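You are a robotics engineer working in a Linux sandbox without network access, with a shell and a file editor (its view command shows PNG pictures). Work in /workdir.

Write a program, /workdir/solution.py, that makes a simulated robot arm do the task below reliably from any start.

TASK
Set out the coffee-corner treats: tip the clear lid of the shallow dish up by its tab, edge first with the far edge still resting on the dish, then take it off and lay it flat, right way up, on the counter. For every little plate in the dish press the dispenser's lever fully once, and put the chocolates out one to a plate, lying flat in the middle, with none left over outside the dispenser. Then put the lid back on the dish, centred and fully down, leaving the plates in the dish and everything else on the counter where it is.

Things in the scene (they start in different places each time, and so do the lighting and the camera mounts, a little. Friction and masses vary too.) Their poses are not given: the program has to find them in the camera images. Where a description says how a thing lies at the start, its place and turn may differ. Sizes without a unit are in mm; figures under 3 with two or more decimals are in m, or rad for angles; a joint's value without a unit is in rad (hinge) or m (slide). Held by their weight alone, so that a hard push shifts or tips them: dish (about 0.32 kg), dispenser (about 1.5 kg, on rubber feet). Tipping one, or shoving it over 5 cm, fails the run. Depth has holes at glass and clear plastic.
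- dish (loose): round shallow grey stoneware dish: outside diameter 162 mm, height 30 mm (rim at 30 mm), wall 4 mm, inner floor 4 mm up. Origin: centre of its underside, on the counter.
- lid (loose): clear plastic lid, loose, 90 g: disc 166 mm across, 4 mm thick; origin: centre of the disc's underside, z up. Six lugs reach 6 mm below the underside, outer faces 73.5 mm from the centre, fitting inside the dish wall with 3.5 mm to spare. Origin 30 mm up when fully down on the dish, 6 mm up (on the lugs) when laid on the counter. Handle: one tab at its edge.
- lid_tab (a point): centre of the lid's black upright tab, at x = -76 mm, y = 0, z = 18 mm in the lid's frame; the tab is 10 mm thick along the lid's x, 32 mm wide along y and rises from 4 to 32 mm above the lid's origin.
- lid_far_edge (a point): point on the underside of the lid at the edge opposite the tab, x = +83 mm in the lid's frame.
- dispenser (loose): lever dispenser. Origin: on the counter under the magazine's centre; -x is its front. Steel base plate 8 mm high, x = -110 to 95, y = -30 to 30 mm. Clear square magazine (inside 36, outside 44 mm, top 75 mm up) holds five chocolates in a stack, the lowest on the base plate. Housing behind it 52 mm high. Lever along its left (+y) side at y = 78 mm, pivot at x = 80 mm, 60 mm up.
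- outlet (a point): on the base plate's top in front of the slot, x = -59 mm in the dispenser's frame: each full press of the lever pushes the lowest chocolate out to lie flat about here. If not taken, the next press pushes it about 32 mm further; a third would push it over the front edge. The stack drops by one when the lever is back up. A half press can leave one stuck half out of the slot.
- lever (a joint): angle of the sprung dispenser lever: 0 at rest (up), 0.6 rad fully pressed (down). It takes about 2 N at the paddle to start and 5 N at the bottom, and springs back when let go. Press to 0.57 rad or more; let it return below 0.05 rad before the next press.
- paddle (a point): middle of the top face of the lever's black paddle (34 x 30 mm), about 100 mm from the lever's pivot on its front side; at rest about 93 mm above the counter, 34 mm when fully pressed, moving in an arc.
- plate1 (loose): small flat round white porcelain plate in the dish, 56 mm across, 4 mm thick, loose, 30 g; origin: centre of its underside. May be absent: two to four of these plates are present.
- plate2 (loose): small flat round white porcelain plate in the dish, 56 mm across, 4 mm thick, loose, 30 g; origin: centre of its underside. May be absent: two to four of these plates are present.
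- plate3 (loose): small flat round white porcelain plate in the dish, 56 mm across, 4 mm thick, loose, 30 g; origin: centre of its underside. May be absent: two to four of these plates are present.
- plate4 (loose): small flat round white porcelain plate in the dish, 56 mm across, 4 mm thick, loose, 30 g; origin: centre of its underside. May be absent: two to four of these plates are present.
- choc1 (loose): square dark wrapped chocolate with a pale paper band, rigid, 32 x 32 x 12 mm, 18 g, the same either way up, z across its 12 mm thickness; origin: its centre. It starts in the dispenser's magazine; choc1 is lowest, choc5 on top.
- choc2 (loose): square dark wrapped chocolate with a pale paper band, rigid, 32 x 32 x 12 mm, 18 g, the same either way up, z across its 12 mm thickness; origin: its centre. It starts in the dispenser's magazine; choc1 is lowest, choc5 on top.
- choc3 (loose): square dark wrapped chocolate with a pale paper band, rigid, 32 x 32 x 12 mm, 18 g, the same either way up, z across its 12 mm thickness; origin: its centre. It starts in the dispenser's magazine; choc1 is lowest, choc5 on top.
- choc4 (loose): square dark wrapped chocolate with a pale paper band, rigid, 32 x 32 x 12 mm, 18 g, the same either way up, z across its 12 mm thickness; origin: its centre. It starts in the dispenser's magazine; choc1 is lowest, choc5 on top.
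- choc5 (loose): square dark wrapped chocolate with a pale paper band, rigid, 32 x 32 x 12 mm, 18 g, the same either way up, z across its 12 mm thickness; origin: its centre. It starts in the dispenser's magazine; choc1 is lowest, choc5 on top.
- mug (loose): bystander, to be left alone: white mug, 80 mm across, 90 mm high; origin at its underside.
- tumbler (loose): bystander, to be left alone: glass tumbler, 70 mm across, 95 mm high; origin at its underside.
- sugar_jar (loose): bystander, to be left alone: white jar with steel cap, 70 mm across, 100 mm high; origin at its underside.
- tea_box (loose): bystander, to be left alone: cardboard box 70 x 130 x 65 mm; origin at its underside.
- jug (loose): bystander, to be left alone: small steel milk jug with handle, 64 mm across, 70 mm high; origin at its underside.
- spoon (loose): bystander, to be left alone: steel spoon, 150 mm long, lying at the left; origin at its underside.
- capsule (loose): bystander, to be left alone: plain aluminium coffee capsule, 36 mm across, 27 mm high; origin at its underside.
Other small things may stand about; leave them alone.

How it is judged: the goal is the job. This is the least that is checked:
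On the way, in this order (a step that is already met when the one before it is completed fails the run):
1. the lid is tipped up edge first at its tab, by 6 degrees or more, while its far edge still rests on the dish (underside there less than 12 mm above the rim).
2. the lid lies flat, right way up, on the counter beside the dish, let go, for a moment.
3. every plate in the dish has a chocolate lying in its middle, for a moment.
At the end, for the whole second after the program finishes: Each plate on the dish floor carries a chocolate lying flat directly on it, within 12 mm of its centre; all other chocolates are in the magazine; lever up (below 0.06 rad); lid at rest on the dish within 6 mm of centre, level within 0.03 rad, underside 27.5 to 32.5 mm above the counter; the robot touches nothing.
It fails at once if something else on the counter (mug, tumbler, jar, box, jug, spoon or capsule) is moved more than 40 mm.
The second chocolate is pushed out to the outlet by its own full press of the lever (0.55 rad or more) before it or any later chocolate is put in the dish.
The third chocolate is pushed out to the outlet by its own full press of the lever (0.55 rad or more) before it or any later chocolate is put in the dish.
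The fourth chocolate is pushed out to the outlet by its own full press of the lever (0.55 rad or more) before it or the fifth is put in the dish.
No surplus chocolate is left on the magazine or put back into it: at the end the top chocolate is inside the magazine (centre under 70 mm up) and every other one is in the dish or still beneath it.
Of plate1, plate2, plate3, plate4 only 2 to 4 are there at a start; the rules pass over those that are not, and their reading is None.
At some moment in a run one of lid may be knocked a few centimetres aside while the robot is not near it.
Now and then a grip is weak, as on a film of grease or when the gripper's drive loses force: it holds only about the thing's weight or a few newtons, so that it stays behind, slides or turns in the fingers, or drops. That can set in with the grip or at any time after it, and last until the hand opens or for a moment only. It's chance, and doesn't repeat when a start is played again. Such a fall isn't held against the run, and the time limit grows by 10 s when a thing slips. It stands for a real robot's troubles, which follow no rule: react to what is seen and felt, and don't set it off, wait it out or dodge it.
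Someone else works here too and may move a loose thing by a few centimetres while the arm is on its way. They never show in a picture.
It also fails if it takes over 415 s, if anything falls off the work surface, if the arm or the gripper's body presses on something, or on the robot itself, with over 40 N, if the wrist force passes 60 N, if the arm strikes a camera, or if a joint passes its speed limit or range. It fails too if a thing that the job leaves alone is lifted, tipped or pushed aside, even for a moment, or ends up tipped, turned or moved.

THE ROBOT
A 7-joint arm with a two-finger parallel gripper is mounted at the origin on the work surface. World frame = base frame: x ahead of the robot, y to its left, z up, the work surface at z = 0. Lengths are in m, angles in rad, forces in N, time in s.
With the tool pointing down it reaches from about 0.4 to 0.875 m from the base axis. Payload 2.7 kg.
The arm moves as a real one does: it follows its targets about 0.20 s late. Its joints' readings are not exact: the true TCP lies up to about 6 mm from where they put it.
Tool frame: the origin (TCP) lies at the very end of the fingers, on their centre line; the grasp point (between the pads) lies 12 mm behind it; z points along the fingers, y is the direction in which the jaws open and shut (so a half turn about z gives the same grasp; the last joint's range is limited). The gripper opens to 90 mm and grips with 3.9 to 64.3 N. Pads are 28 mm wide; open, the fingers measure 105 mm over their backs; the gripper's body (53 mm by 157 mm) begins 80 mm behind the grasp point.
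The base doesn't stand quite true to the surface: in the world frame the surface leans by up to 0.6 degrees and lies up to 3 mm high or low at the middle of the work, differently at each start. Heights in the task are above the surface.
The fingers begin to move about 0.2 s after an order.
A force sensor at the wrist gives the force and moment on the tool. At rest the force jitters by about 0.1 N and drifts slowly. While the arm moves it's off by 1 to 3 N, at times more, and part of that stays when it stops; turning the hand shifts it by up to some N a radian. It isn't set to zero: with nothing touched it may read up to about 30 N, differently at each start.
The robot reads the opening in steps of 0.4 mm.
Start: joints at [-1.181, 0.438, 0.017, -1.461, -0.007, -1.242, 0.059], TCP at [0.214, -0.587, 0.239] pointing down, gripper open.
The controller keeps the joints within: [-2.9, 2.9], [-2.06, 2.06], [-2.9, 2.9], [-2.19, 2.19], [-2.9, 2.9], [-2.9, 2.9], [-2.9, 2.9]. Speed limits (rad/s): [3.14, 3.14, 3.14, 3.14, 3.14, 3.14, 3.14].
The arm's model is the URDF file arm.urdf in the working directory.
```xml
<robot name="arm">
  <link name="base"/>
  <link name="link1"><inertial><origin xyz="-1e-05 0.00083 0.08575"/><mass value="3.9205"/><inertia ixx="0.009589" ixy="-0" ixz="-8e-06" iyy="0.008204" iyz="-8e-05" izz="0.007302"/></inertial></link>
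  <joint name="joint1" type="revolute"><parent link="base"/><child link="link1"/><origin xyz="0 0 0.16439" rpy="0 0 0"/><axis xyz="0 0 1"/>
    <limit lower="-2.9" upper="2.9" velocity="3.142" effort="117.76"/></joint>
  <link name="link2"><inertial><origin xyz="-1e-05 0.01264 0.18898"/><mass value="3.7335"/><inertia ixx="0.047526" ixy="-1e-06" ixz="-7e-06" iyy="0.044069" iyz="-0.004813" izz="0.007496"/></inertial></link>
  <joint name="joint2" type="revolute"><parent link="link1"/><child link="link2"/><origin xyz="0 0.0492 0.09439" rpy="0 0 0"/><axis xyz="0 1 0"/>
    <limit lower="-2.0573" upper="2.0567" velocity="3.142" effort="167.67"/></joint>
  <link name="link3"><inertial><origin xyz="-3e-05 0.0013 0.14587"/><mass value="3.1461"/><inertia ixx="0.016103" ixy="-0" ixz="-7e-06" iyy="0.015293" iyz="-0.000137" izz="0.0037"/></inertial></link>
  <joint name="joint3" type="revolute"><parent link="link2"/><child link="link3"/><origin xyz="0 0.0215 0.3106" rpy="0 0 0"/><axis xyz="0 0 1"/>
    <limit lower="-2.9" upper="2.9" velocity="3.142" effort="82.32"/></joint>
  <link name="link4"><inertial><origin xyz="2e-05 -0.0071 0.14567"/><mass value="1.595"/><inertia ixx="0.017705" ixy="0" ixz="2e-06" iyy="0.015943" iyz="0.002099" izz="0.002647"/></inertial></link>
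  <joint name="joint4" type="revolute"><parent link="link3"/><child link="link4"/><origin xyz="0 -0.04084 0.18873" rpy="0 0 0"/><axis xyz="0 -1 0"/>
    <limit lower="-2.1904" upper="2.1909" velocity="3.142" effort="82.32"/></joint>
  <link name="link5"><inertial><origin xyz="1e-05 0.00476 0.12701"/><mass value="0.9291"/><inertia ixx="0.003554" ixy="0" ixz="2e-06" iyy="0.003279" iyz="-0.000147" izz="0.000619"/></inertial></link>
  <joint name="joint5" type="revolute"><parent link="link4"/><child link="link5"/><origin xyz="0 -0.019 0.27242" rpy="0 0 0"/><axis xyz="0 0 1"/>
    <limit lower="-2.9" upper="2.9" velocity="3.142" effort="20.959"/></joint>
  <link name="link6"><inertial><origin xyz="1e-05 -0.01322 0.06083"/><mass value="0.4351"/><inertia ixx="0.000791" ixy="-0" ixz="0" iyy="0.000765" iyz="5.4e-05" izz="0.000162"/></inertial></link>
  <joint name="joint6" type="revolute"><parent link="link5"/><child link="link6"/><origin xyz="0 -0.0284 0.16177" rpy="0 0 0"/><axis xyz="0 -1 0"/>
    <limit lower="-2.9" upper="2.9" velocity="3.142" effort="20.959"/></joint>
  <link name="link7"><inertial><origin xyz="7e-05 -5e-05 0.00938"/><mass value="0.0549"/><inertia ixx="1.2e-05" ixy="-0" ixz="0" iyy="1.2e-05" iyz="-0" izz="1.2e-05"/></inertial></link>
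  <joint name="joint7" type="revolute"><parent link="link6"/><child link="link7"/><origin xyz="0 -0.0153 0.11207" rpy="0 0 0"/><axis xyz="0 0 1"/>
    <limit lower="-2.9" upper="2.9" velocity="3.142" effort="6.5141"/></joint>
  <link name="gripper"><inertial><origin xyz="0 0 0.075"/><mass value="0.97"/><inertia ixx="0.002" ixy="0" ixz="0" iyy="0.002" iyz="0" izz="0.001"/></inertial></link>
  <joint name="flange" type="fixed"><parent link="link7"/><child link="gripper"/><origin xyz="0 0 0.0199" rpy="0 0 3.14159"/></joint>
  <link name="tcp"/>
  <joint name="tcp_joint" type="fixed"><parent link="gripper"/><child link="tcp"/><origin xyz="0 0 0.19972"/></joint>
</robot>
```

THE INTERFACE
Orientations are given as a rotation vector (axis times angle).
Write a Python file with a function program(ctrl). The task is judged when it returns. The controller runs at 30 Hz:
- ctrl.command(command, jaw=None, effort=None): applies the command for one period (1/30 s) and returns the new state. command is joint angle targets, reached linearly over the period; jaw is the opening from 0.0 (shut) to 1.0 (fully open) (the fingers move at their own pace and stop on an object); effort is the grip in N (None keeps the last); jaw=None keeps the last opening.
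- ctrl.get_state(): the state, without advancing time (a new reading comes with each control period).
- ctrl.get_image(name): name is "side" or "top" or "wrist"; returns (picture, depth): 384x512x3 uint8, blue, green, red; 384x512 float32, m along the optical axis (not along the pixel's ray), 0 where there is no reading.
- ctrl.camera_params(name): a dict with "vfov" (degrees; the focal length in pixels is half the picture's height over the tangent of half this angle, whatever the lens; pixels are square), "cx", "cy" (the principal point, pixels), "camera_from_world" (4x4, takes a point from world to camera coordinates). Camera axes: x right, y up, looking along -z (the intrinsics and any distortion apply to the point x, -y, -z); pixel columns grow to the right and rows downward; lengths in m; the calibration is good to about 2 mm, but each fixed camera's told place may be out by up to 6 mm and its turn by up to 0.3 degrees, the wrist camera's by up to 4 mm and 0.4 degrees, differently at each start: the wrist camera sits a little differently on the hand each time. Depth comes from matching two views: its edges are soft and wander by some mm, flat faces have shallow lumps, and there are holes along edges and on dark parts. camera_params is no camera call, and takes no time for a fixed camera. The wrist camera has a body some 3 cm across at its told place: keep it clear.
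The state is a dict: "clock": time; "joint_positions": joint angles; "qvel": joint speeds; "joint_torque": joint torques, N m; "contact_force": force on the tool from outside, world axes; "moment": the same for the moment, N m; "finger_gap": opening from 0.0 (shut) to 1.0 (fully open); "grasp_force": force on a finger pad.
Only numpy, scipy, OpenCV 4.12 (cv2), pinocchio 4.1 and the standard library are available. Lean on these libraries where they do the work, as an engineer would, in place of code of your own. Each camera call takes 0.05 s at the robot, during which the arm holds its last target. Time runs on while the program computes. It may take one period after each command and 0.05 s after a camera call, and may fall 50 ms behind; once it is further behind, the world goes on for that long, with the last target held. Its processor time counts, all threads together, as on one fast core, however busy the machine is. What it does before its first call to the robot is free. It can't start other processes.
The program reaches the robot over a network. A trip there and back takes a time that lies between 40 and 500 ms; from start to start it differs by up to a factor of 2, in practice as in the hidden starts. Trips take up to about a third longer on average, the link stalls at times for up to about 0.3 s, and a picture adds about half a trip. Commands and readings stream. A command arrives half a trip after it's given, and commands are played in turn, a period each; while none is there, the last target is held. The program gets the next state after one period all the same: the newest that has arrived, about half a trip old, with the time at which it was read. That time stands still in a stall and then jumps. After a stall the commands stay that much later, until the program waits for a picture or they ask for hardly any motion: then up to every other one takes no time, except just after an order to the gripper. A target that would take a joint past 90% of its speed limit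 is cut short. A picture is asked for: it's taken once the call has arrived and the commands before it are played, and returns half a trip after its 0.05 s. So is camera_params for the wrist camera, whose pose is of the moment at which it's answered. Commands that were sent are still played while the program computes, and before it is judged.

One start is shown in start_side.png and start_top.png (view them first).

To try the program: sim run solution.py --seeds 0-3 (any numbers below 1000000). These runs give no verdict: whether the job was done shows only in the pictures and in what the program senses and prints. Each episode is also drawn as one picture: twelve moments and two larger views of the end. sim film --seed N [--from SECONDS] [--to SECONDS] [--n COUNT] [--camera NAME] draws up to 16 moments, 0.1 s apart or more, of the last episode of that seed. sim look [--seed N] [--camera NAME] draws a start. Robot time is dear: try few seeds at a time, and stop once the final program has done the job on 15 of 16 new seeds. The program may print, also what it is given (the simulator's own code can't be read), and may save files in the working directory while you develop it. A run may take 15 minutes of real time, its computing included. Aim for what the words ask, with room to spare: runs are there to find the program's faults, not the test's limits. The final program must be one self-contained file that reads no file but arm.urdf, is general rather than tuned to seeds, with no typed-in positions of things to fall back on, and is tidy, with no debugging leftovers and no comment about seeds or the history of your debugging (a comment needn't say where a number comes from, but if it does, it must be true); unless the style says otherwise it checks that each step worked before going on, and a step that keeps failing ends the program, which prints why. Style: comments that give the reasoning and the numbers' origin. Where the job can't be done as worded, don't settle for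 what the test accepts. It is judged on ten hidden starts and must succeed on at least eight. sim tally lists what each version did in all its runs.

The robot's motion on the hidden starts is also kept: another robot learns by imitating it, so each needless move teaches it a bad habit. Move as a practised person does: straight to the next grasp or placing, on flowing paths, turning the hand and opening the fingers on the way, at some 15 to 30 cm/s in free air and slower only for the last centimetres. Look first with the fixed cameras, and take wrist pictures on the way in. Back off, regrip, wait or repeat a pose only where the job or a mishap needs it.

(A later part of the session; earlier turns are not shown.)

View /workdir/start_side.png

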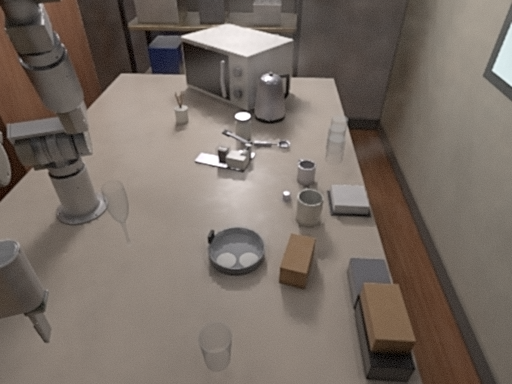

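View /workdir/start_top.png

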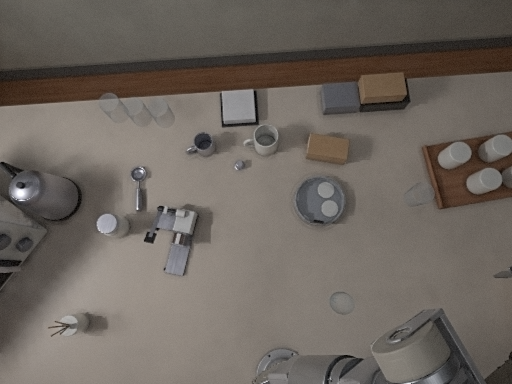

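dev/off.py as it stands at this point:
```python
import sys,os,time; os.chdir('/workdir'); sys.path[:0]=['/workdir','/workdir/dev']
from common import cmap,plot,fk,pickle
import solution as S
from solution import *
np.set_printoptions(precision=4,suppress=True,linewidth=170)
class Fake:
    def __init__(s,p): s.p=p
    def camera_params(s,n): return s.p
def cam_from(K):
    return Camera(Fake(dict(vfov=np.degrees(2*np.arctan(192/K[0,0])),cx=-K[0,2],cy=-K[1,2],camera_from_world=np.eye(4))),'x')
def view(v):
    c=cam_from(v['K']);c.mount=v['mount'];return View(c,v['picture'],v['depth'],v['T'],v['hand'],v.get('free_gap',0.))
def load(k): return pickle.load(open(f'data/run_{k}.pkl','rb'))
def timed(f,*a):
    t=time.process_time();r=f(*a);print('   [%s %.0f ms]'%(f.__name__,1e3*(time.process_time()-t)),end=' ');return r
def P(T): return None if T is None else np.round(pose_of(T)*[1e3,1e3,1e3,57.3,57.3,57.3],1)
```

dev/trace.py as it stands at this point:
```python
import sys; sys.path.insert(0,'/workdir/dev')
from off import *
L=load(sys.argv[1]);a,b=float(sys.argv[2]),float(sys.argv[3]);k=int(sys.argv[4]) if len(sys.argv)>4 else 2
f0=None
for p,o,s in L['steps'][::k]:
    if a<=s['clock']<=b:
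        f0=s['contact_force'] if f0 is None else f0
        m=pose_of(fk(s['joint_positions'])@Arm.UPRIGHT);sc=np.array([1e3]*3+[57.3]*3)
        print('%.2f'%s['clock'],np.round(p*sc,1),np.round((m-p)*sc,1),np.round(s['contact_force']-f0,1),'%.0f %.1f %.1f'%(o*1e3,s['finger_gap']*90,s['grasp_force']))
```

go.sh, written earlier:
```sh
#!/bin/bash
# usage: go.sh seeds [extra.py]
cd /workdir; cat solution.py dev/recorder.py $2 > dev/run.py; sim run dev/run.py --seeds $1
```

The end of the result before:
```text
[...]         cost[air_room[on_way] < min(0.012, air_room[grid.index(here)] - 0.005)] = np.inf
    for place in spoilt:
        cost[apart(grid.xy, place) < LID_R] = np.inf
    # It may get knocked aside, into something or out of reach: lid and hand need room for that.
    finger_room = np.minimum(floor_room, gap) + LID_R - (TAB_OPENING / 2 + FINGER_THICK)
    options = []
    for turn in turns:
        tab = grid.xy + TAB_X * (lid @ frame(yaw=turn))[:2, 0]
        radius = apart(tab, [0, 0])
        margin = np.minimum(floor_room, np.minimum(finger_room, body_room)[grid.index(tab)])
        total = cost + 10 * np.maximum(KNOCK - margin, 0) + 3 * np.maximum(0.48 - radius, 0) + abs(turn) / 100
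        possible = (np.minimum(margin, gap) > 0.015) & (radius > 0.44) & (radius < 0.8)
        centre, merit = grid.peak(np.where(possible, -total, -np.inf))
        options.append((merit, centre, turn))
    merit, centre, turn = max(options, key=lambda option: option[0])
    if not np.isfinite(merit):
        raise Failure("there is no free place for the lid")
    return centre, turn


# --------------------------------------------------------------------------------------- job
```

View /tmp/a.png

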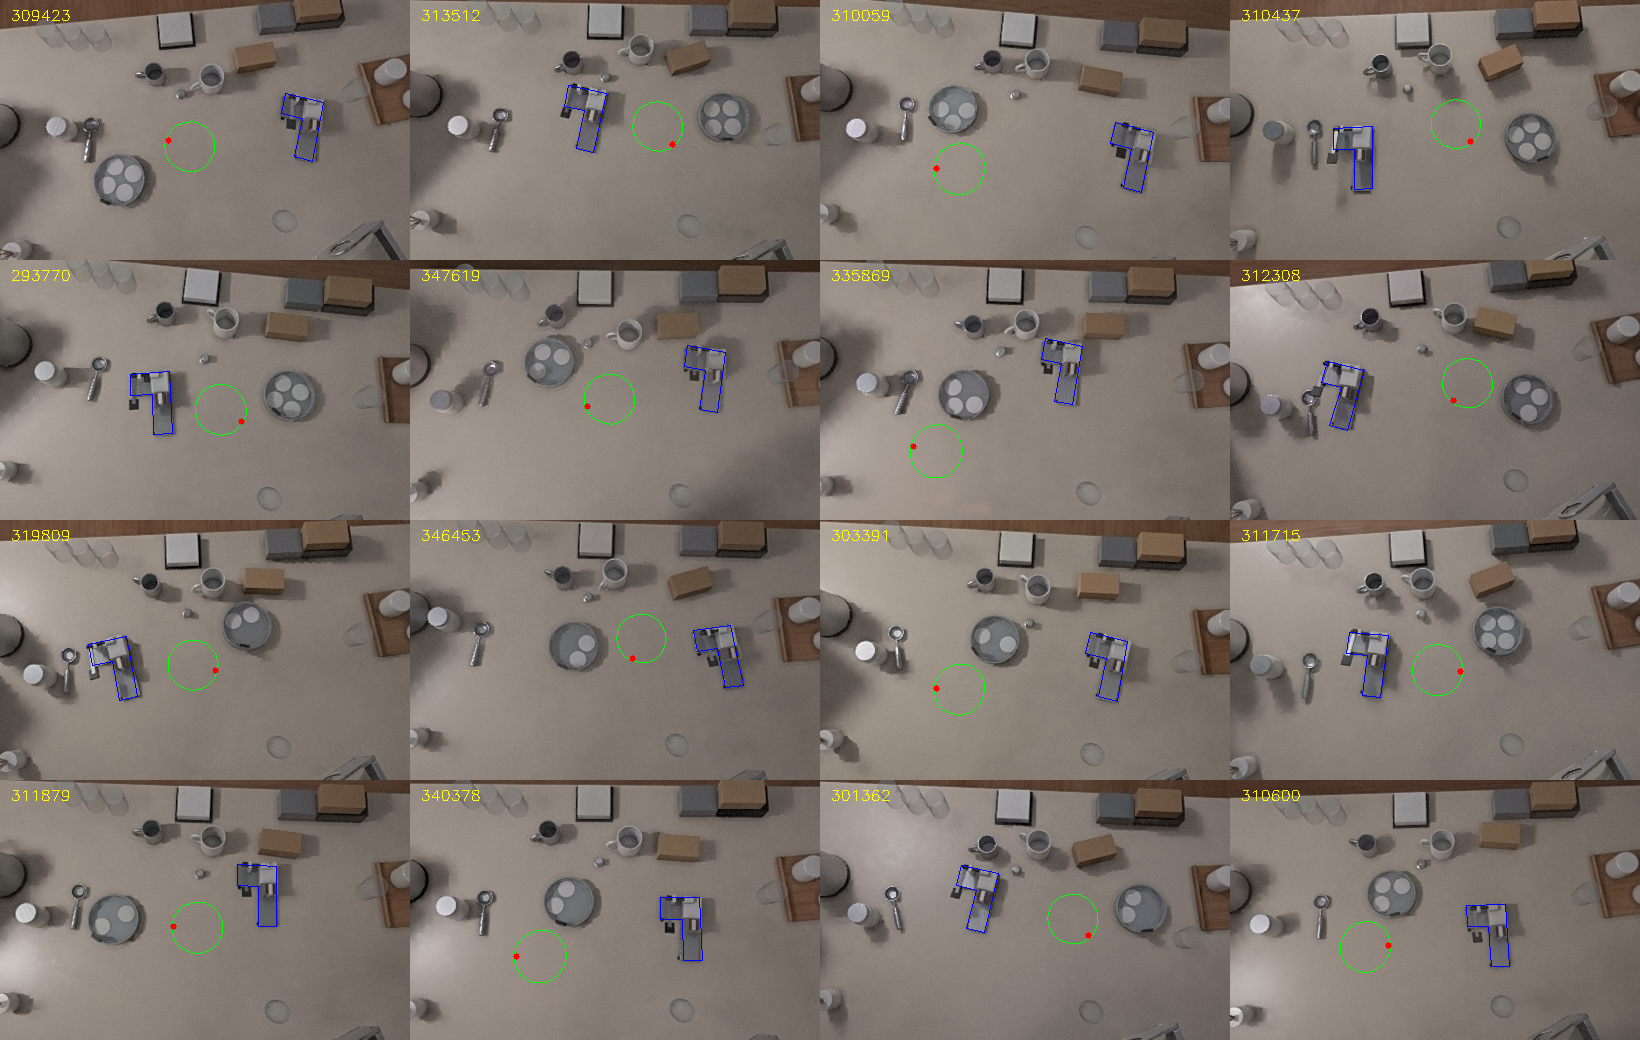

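```bash
cd /workdir && cat > dev/inner.py <<'E'

# ---- development test: the lid ends up in awkward places, as after a big knock
def _run(self):
    self.see_lid(); self.see_dish(); self.yaw_on_dish = yaw_of(self.lid)
    sgn = np.sign(self.dish[1]); b = np.arctan2(self.dish[1], self.dish[0])
    u = np.array([np.cos(b), np.sin(b)])
    b2 = b - sgn * 0.42; u2 = np.array([np.cos(b2), np.sin(b2)])
    side = np.array([u[1], -u[0]]) * sgn
    d = (side - 0.5 * u) / np.linalg.norm(side - 0.5 * u)
    cases = [("radial", 0.375 * u2 - TAB_X * u2, b2, 0.022), ("tangential", 0.368 * u2, b2 + np.pi / 2 * np.sign(wrap(yaw_of(self.lid) - b)), 0.02),
             ("touching", self.dish + 0.167 * d, b, 0.0)]
    for name, xy, yaw, drop in cases:
        if apart(xy, self.dish) < 0.166: print("skip", name); continue
        print(name, "tab radius", apart(xy + TAB_X * np.array([np.cos(yaw), np.sin(yaw)]), [0, 0]))
        self.take_lid(); self.bring_lid(xy, wrap(yaw - yaw_of(self.lid))) if not drop else self.carry_lid((raised(self.lid, 0.05), NEAR), (self.view.level(xy, 0.08, yaw), NEAR))
        self.lower_lid(xy, LUG + drop); self.arm.hold(0.4)
        self.arm.move((raised(self.arm.target, 0.11), NEAR))
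        self.retry("putting the lid back", self.cover)
Job.run = _run
E
dev/go.sh 3,6 dev/inner.py
```

```text
seed 3: ran (45.72 s, 0.48 s of it while the program computed)
  peaks (forces smoothed over 0.04 s; joint_speed as a share of its limit): {'wrist_N': 19.51, 'joint_speed': 0.36}
  printed:
    mount error [-0.21 -0.07  2.11]
    radial tab radius 0.37499999999999994
      21.2 s  the lid is 1.1 mm off centre and 33.6 mm up
      21.2 s  putting the lid back: the lid isn't down in the middle of the dish
      21.2 s  the lid is 1.0 mm off centre and 33.6 mm up
      27.6 s  the lid is 1.5 mm off centre and 29.8 mm up
    tangential tab radius 0.3757658845611187
      44.3 s  the lid is 1.7 mm off centre and 29.8 mm up
    skip touching
    log 313512
seed 6: ran (42.86 s, 0.38 s of it while the program computed)
  peaks (forces smoothed over 0.04 s; joint_speed as a share of its limit): {'wrist_N': 21.98, 'joint_speed': 0.28}
  printed:
    mount error [-0.9  -1.06  3.02]
    radial tab radius 0.37500000000000006
      24.0 s  the lid is 2.2 mm off centre and 30.3 mm up
    tangential tab radius 0.3757658845611187
      41.4 s  the lid is 1.9 mm off centre and 30.3 mm up
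    skip touching
    log 347619
seed 3 drawn, picture: /workdir/pics/film_49_3.png
seed 6 drawn, picture: /workdir/pics/film_49_6.png
2 run
```

```bash
cd /workdir && python3 - <<'E'
import sys; sys.path.insert(0,'dev')
from off import *
L=load(313512);V=L['views']
dish=None
I=[]
for i,x in enumerate(V):
    v=view(x)
    if i==0: dish=find_lid_centre(v,np.array([.55,0]),.55);continue
    d=find_dish(v,dish)
    St=L['steps'][x['i']-1]
    lid=None
    if St[1]>0:
        c=find_lid_centre(v,v.hand[:3,3],0.2);lid=find_lid(v,c) if c is not None else None
    print(i,'%.1f'%x['clock'],P(v.hand),'dish',None if d is None else np.round(d*1e3,1),'lid',P(lid),None if lid is None else round(1e3*v.height_of(lid[:3,3]),1))
    if 17<x['clock']<28: I.append(x['picture'])
cv2.imwrite('/tmp/a.png',np.vstack([np.hstack([cv2.resize(k,None,fx=1.6,fy=1.6,interpolation=cv2.INTER_CUBIC) for k in I[j:j+2]]) for j in (0,2)]))
E
python3 dev/trace.py 313512 13 21 5
```

View /tmp/a.png

```text
1 3.6 [ 470.9 -281.2   99.    -0.    -0.5  -91.1] dish [ 545.3 -320.7] lid [ 543.8 -321.2   25.4    0.1   -0.5   -0.4] 29.8
2 13.1 [399.4  -2.4  94.6   0.5   1.4 -96.4] dish None lid [449.  -51.7   1.8   0.1  -0.7  -4.6] 5.7
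3 18.2 [ 469.2 -319.9   75.1    0.1   -0.7  -90.4] dish [ 541.9 -319.3] lid None None
4 21.2 [ 466.1 -279.    96.9    0.1   -0.5  -90.4] dish [ 541.5 -319.3] lid [ 542.4 -319.9   29.9   -0.6   -2.8   -0.1] 33.6
5 24.6 [ 465.4 -318.7   74.4    0.    -0.5  -90.4] dish [ 540.4 -317.9] lid None None
6 27.6 [ 464.6 -277.9   97.3    0.    -0.5  -90.4] dish [ 539.7 -318.4] lid [ 541.1 -317.7   25.9    0.1   -0.5   -0.2] 29.8
7 36.4 [ 377.1 -133.1   94.7    1.     1.1   -6.4] dish [ 540.7 -315.6] lid [365.7 -38.5   0.9   0.1  -0.4  80.6] 5.8
8 41.3 [ 463.5 -317.8   74.2    0.1   -0.4  -90.4] dish [ 539.  -316.3] lid None None
9 44.3 [ 462.8 -276.5   96.7    0.1   -0.5  -90.5] dish [ 539.3 -316.4] lid [ 541.  -316.9   26.3   -0.1   -0.6   -0.1] 29.8
13.22 [399.7  -2.7  94.1   0.1  -0.5 -96.4] [-0.3  0.3  0.4  0.4  2.  -0. ] [0. 0. 0.] 40 40.1 0.0
13.38 [394.2 -11.7  85.4   0.1  -0.6 -96. ] [ 5.1  9.4  9.   0.4  2.  -0.4] [ 0.1  0.  -0. ] 40 40.1 0.0
13.55 [381.1 -32.6  63.4   0.1  -0.7 -95.1] [18.  30.3 30.3  0.4  2.2 -1.2] [-0.1  0.  -0.1] 40 40.1 0.0
13.72 [373.5 -44.5  39.2   0.1  -0.7 -94.6] [22.9 35.3 48.1  0.5  3.2 -0.8] [-0.2  0.4  0.4] 40 40.1 0.0
13.88 [373.  -45.6  19.9   0.1  -0.7 -94.6] [14.5 19.6 49.7  1.3  5.7 -0.3] [-0.2 -0.8  0.4] 40 40.1 0.0
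14.05 [373.1 -45.6  10.7   0.1  -0.7 -94.6] [ 4.3  5.9 36.3  2.2  8.3  0.1] [-1.2  0.3  0.5] 40 40.1 0.0
14.22 [373.1 -45.6   8.1   0.1  -0.7 -94.6] [ 1.1  1.5 18.7  2.8  9.5  0.2] [ 0.1 -0.  -0.4] 40 40.1 0.0
14.38 [373.1 -45.6   7.8   0.1  -0.7 -94.6] [ 0.4  0.5  6.8  3.1 10.   0.1] [ 0.1  0.2 -0. ] 0 40.1 0.0
14.55 [373.1 -45.6   7.8   0.1  -0.7 -94.6] [ 0.4  0.2  2.1  3.3 10.1  0.1] [-0.4  1.3 11.1] 0 40.1 5.7
14.72 [373.1 -45.6   7.8   0.1  -0.7 -94.6] [ 0.5  0.2  1.9  3.3 10.1  0.1] [-3.   2.  19.4] 0 40.1 9.8
14.88 [373.1 -45.6   7.8   0.1  -0.7 -94.6] [ 2.3 -0.1  1.2  3.3  9.9  0.1] [-4.1  0.4  5.1] 0 27.9 2.6
15.05 [373.1 -45.6   7.8   0.1  -0.7 -94.6] [ 2.1 -0.   0.6  3.3  9.9  0.1] [ 0.2 -0.1  5.2] 0 13.0 12.8
15.22 [373.1 -45.6   8.2   0.1  -0.7 -94.6] [ 2.1 -0.1  0.2  3.3  9.9 -0. ] [0.6 0.8 5.6] 0 13.0 12.8
15.38 [373.1 -45.6  15.5   0.1  -0.7 -94.6] [ 2.1 -0.1 -7.1  3.3  9.9 -0. ] [0.8 1.1 5.8] 0 13.0 12.8
15.55 [373.1 -45.6  34.4   0.1  -0.7 -94.6] [  2.1  -0.1 -26.    3.3   9.9  -0. ] [0.8 1.2 5.7] 0 13.0 12.8
15.72 [373.4 -46.2  56.1   0.1  -0.7 -94.6] [  0.9   0.6 -45.    3.3  10.   -0.1] [ 0.8 -0.  -0.5] 0 13.0 11.8
15.88 [377.7 -57.4  70.9   0.1  -0.7 -94.4] [ -3.8  11.5 -43.4   3.2   9.5  -0.6] [ 0.4 -0.  -0.6] 0 10.3 12.6
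16.05 [388.2 -86.6  74.3   0.1  -0.7 -94. ] [-13.3  38.9 -24.9   2.8   8.4  -0.9] [-0.5 -0.  -1.6] 0 9.9 13.0
16.22 [ 400.  -121.    74.4    0.1   -0.7  -93.4] [-20.9  67.   -8.1   2.3   6.6  -0.9] [ 1.2  0.8 -0.2] 0 9.9 13.0
16.38 [ 411.8 -155.3   74.5    0.1   -0.7  -92.9] [-26.5  78.2  -1.7   1.8   4.5  -1. ] [-0.2  0.4 -0.6] 0 9.9 13.0
16.55 [ 423.6 -189.8   74.7    0.1   -0.7  -92.4] [-29.6  81.4  -0.7   0.8   1.9  -1.1] [ 0.8 -0.1 -1.2] 0 9.9 13.0
16.72 [ 435.5 -224.1   74.8    0.1   -0.7  -91.9] [-32.5  83.    1.4   0.3   0.6  -1.1] [-0.1 -0.3 -0.3] 0 9.9 13.0
16.88 [ 447.6 -258.4   74.9    0.1   -0.7  -91.3] [-29.8  82.4   2.1  -0.   -0.1  -1.1] [ 0.1  0.9 -1.7] 0 9.9 13.0
17.05 [ 459.4 -292.1   75.     0.1   -0.7  -90.8] [-29.7  82.    2.2  -0.1  -0.1  -1.1] [ 0.2  0.7 -0.3] 0 9.9 13.0
17.22 [ 467.5 -315.1   75.1    0.1   -0.7  -90.5] [-25.7  70.7   2.4  -0.1  -0.1  -1. ] [ 0.4  0.2 -0.8] 0 9.9 13.0
17.38 [ 469.2 -320.2   75.1    0.1   -0.7  -90.4] [-15.5  42.2   2.6  -0.1  -0.2  -0.6] [ 0.3 -0.6 -1.3] 0 9.9 13.0
17.55 [ 469.2 -320.2   75.1    0.1   -0.7  -90.4] [-6.4 16.2  2.7 -0.1 -0.2 -0.2] [-0.2 -0.4 -0.9] 0 9.9 13.0
17.72 [ 469.2 -320.2   75.1    0.1   -0.7  -90.4] [-1.8  4.3  1.6 -0.1 -0.1 -0.1] [ 0.5  0.  -0.7] 0 9.9 13.0
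17.88 [ 469.2 -320.2   75.1    0.1   -0.7  -90.4] [-0.7  1.4  0.5 -0.  -0.   0. ] [ 0.1  0.3 -1.2] 0 9.9 13.0
18.38 [ 468.9 -320.1   73.2    0.3   -0.7  -90.4] [ 0.3 -0.   1.9 -0.3 -0.   0. ] [ 0.3  0.1 -0.9] 0 9.9 13.0
18.55 [ 467.2 -319.3   62.4    1.7   -0.6  -90.4] [ 2.  -0.9 12.7 -1.6 -0.1 -0. ] [ 0.3  0.2 -1. ] 0 9.9 13.0
18.72 [ 466.1 -318.8   49.     2.6   -0.6  -90.4] [ 2.5 -2.4 24.6 -2.5 -0.1  0.2] [-0.   0.4 -0.8] 0 9.9 13.0
18.88 [ 466.  -318.7   40.7    2.7   -0.5  -90.4] [ 1.  -1.2 24.6 -1.4  0.   0.1] [ 0.2  0.4 -1. ] 0 9.9 13.0
19.05 [ 466.  -318.7   35.     2.7   -0.5  -90.4] [-0.8 -0.2 17.9 -0.3  0.2  0. ] [ 0.   0.4 -1.1] 0 9.9 13.0
19.22 [ 466.  -318.7   32.3    2.7   -0.5  -90.4] [ 1.  -1.  11.9 -0.1 -0.   0. ] [-0.   0.1 -1. ] 0 9.9 13.0
19.38 [ 466.  -318.7   32.1    2.7   -0.5  -90.4] [ 2.6 -1.8  6.6 -0.2 -0.2  0. ] [ 0.4 -0.4 -0.9] 0 9.9 13.0
19.55 [ 466.  -318.7   32.1    2.7   -0.5  -90.4] [ 1.9 -1.2  2.7 -0.1 -0.2  0. ] [ 0.6 -0.2  2. ] 40 10.3 13.2
19.72 [ 466.  -318.7   32.1    2.7   -0.5  -90.4] [ 1.2 -0.7  1.2 -0.1 -0.1  0. ] [ 0.7 -0.1  2.2] 40 10.3 13.4
19.88 [ 466.  -318.7   38.7    2.7   -0.5  -90.4] [ 0.1 -0.  -6.4 -0.  -0.   0. ] [0.3 0.5 0.2] 40 12.2 0.0
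20.05 [ 466.  -312.8   65.2    2.3   -0.5  -90.4] [ -0.4  -5.6 -33.4   0.4   0.    0. ] [0.2 0.3 0.3] 40 30.2 0.0
20.22 [ 466.1 -292.    89.8    0.9   -0.5  -90.4] [ -2.2 -25.2 -57.    2.    0.3   0. ] [ 0.1  0.3 -1.1] 40 39.7 0.0
20.38 [ 466.1 -279.5   96.9    0.1   -0.5  -90.4] [ -4.  -33.8 -43.8   2.7   0.3  -0.5] [-0.5 -1.1 -1.1] 40 40.1 0.0
20.55 [ 466.1 -278.8   97.3    0.    -0.5  -90.4] [  2.3 -22.5 -15.    1.3  -0.4  -0.4] [ 0.7 -0.2  1.2] 40 40.1 0.0
20.72 [ 466.1 -278.8   97.3    0.    -0.5  -90.4] [ 1.3 -7.2 -3.   0.4 -0.3 -0.2] [-0.7  0.4  0.2] 40 40.1 0.0
```

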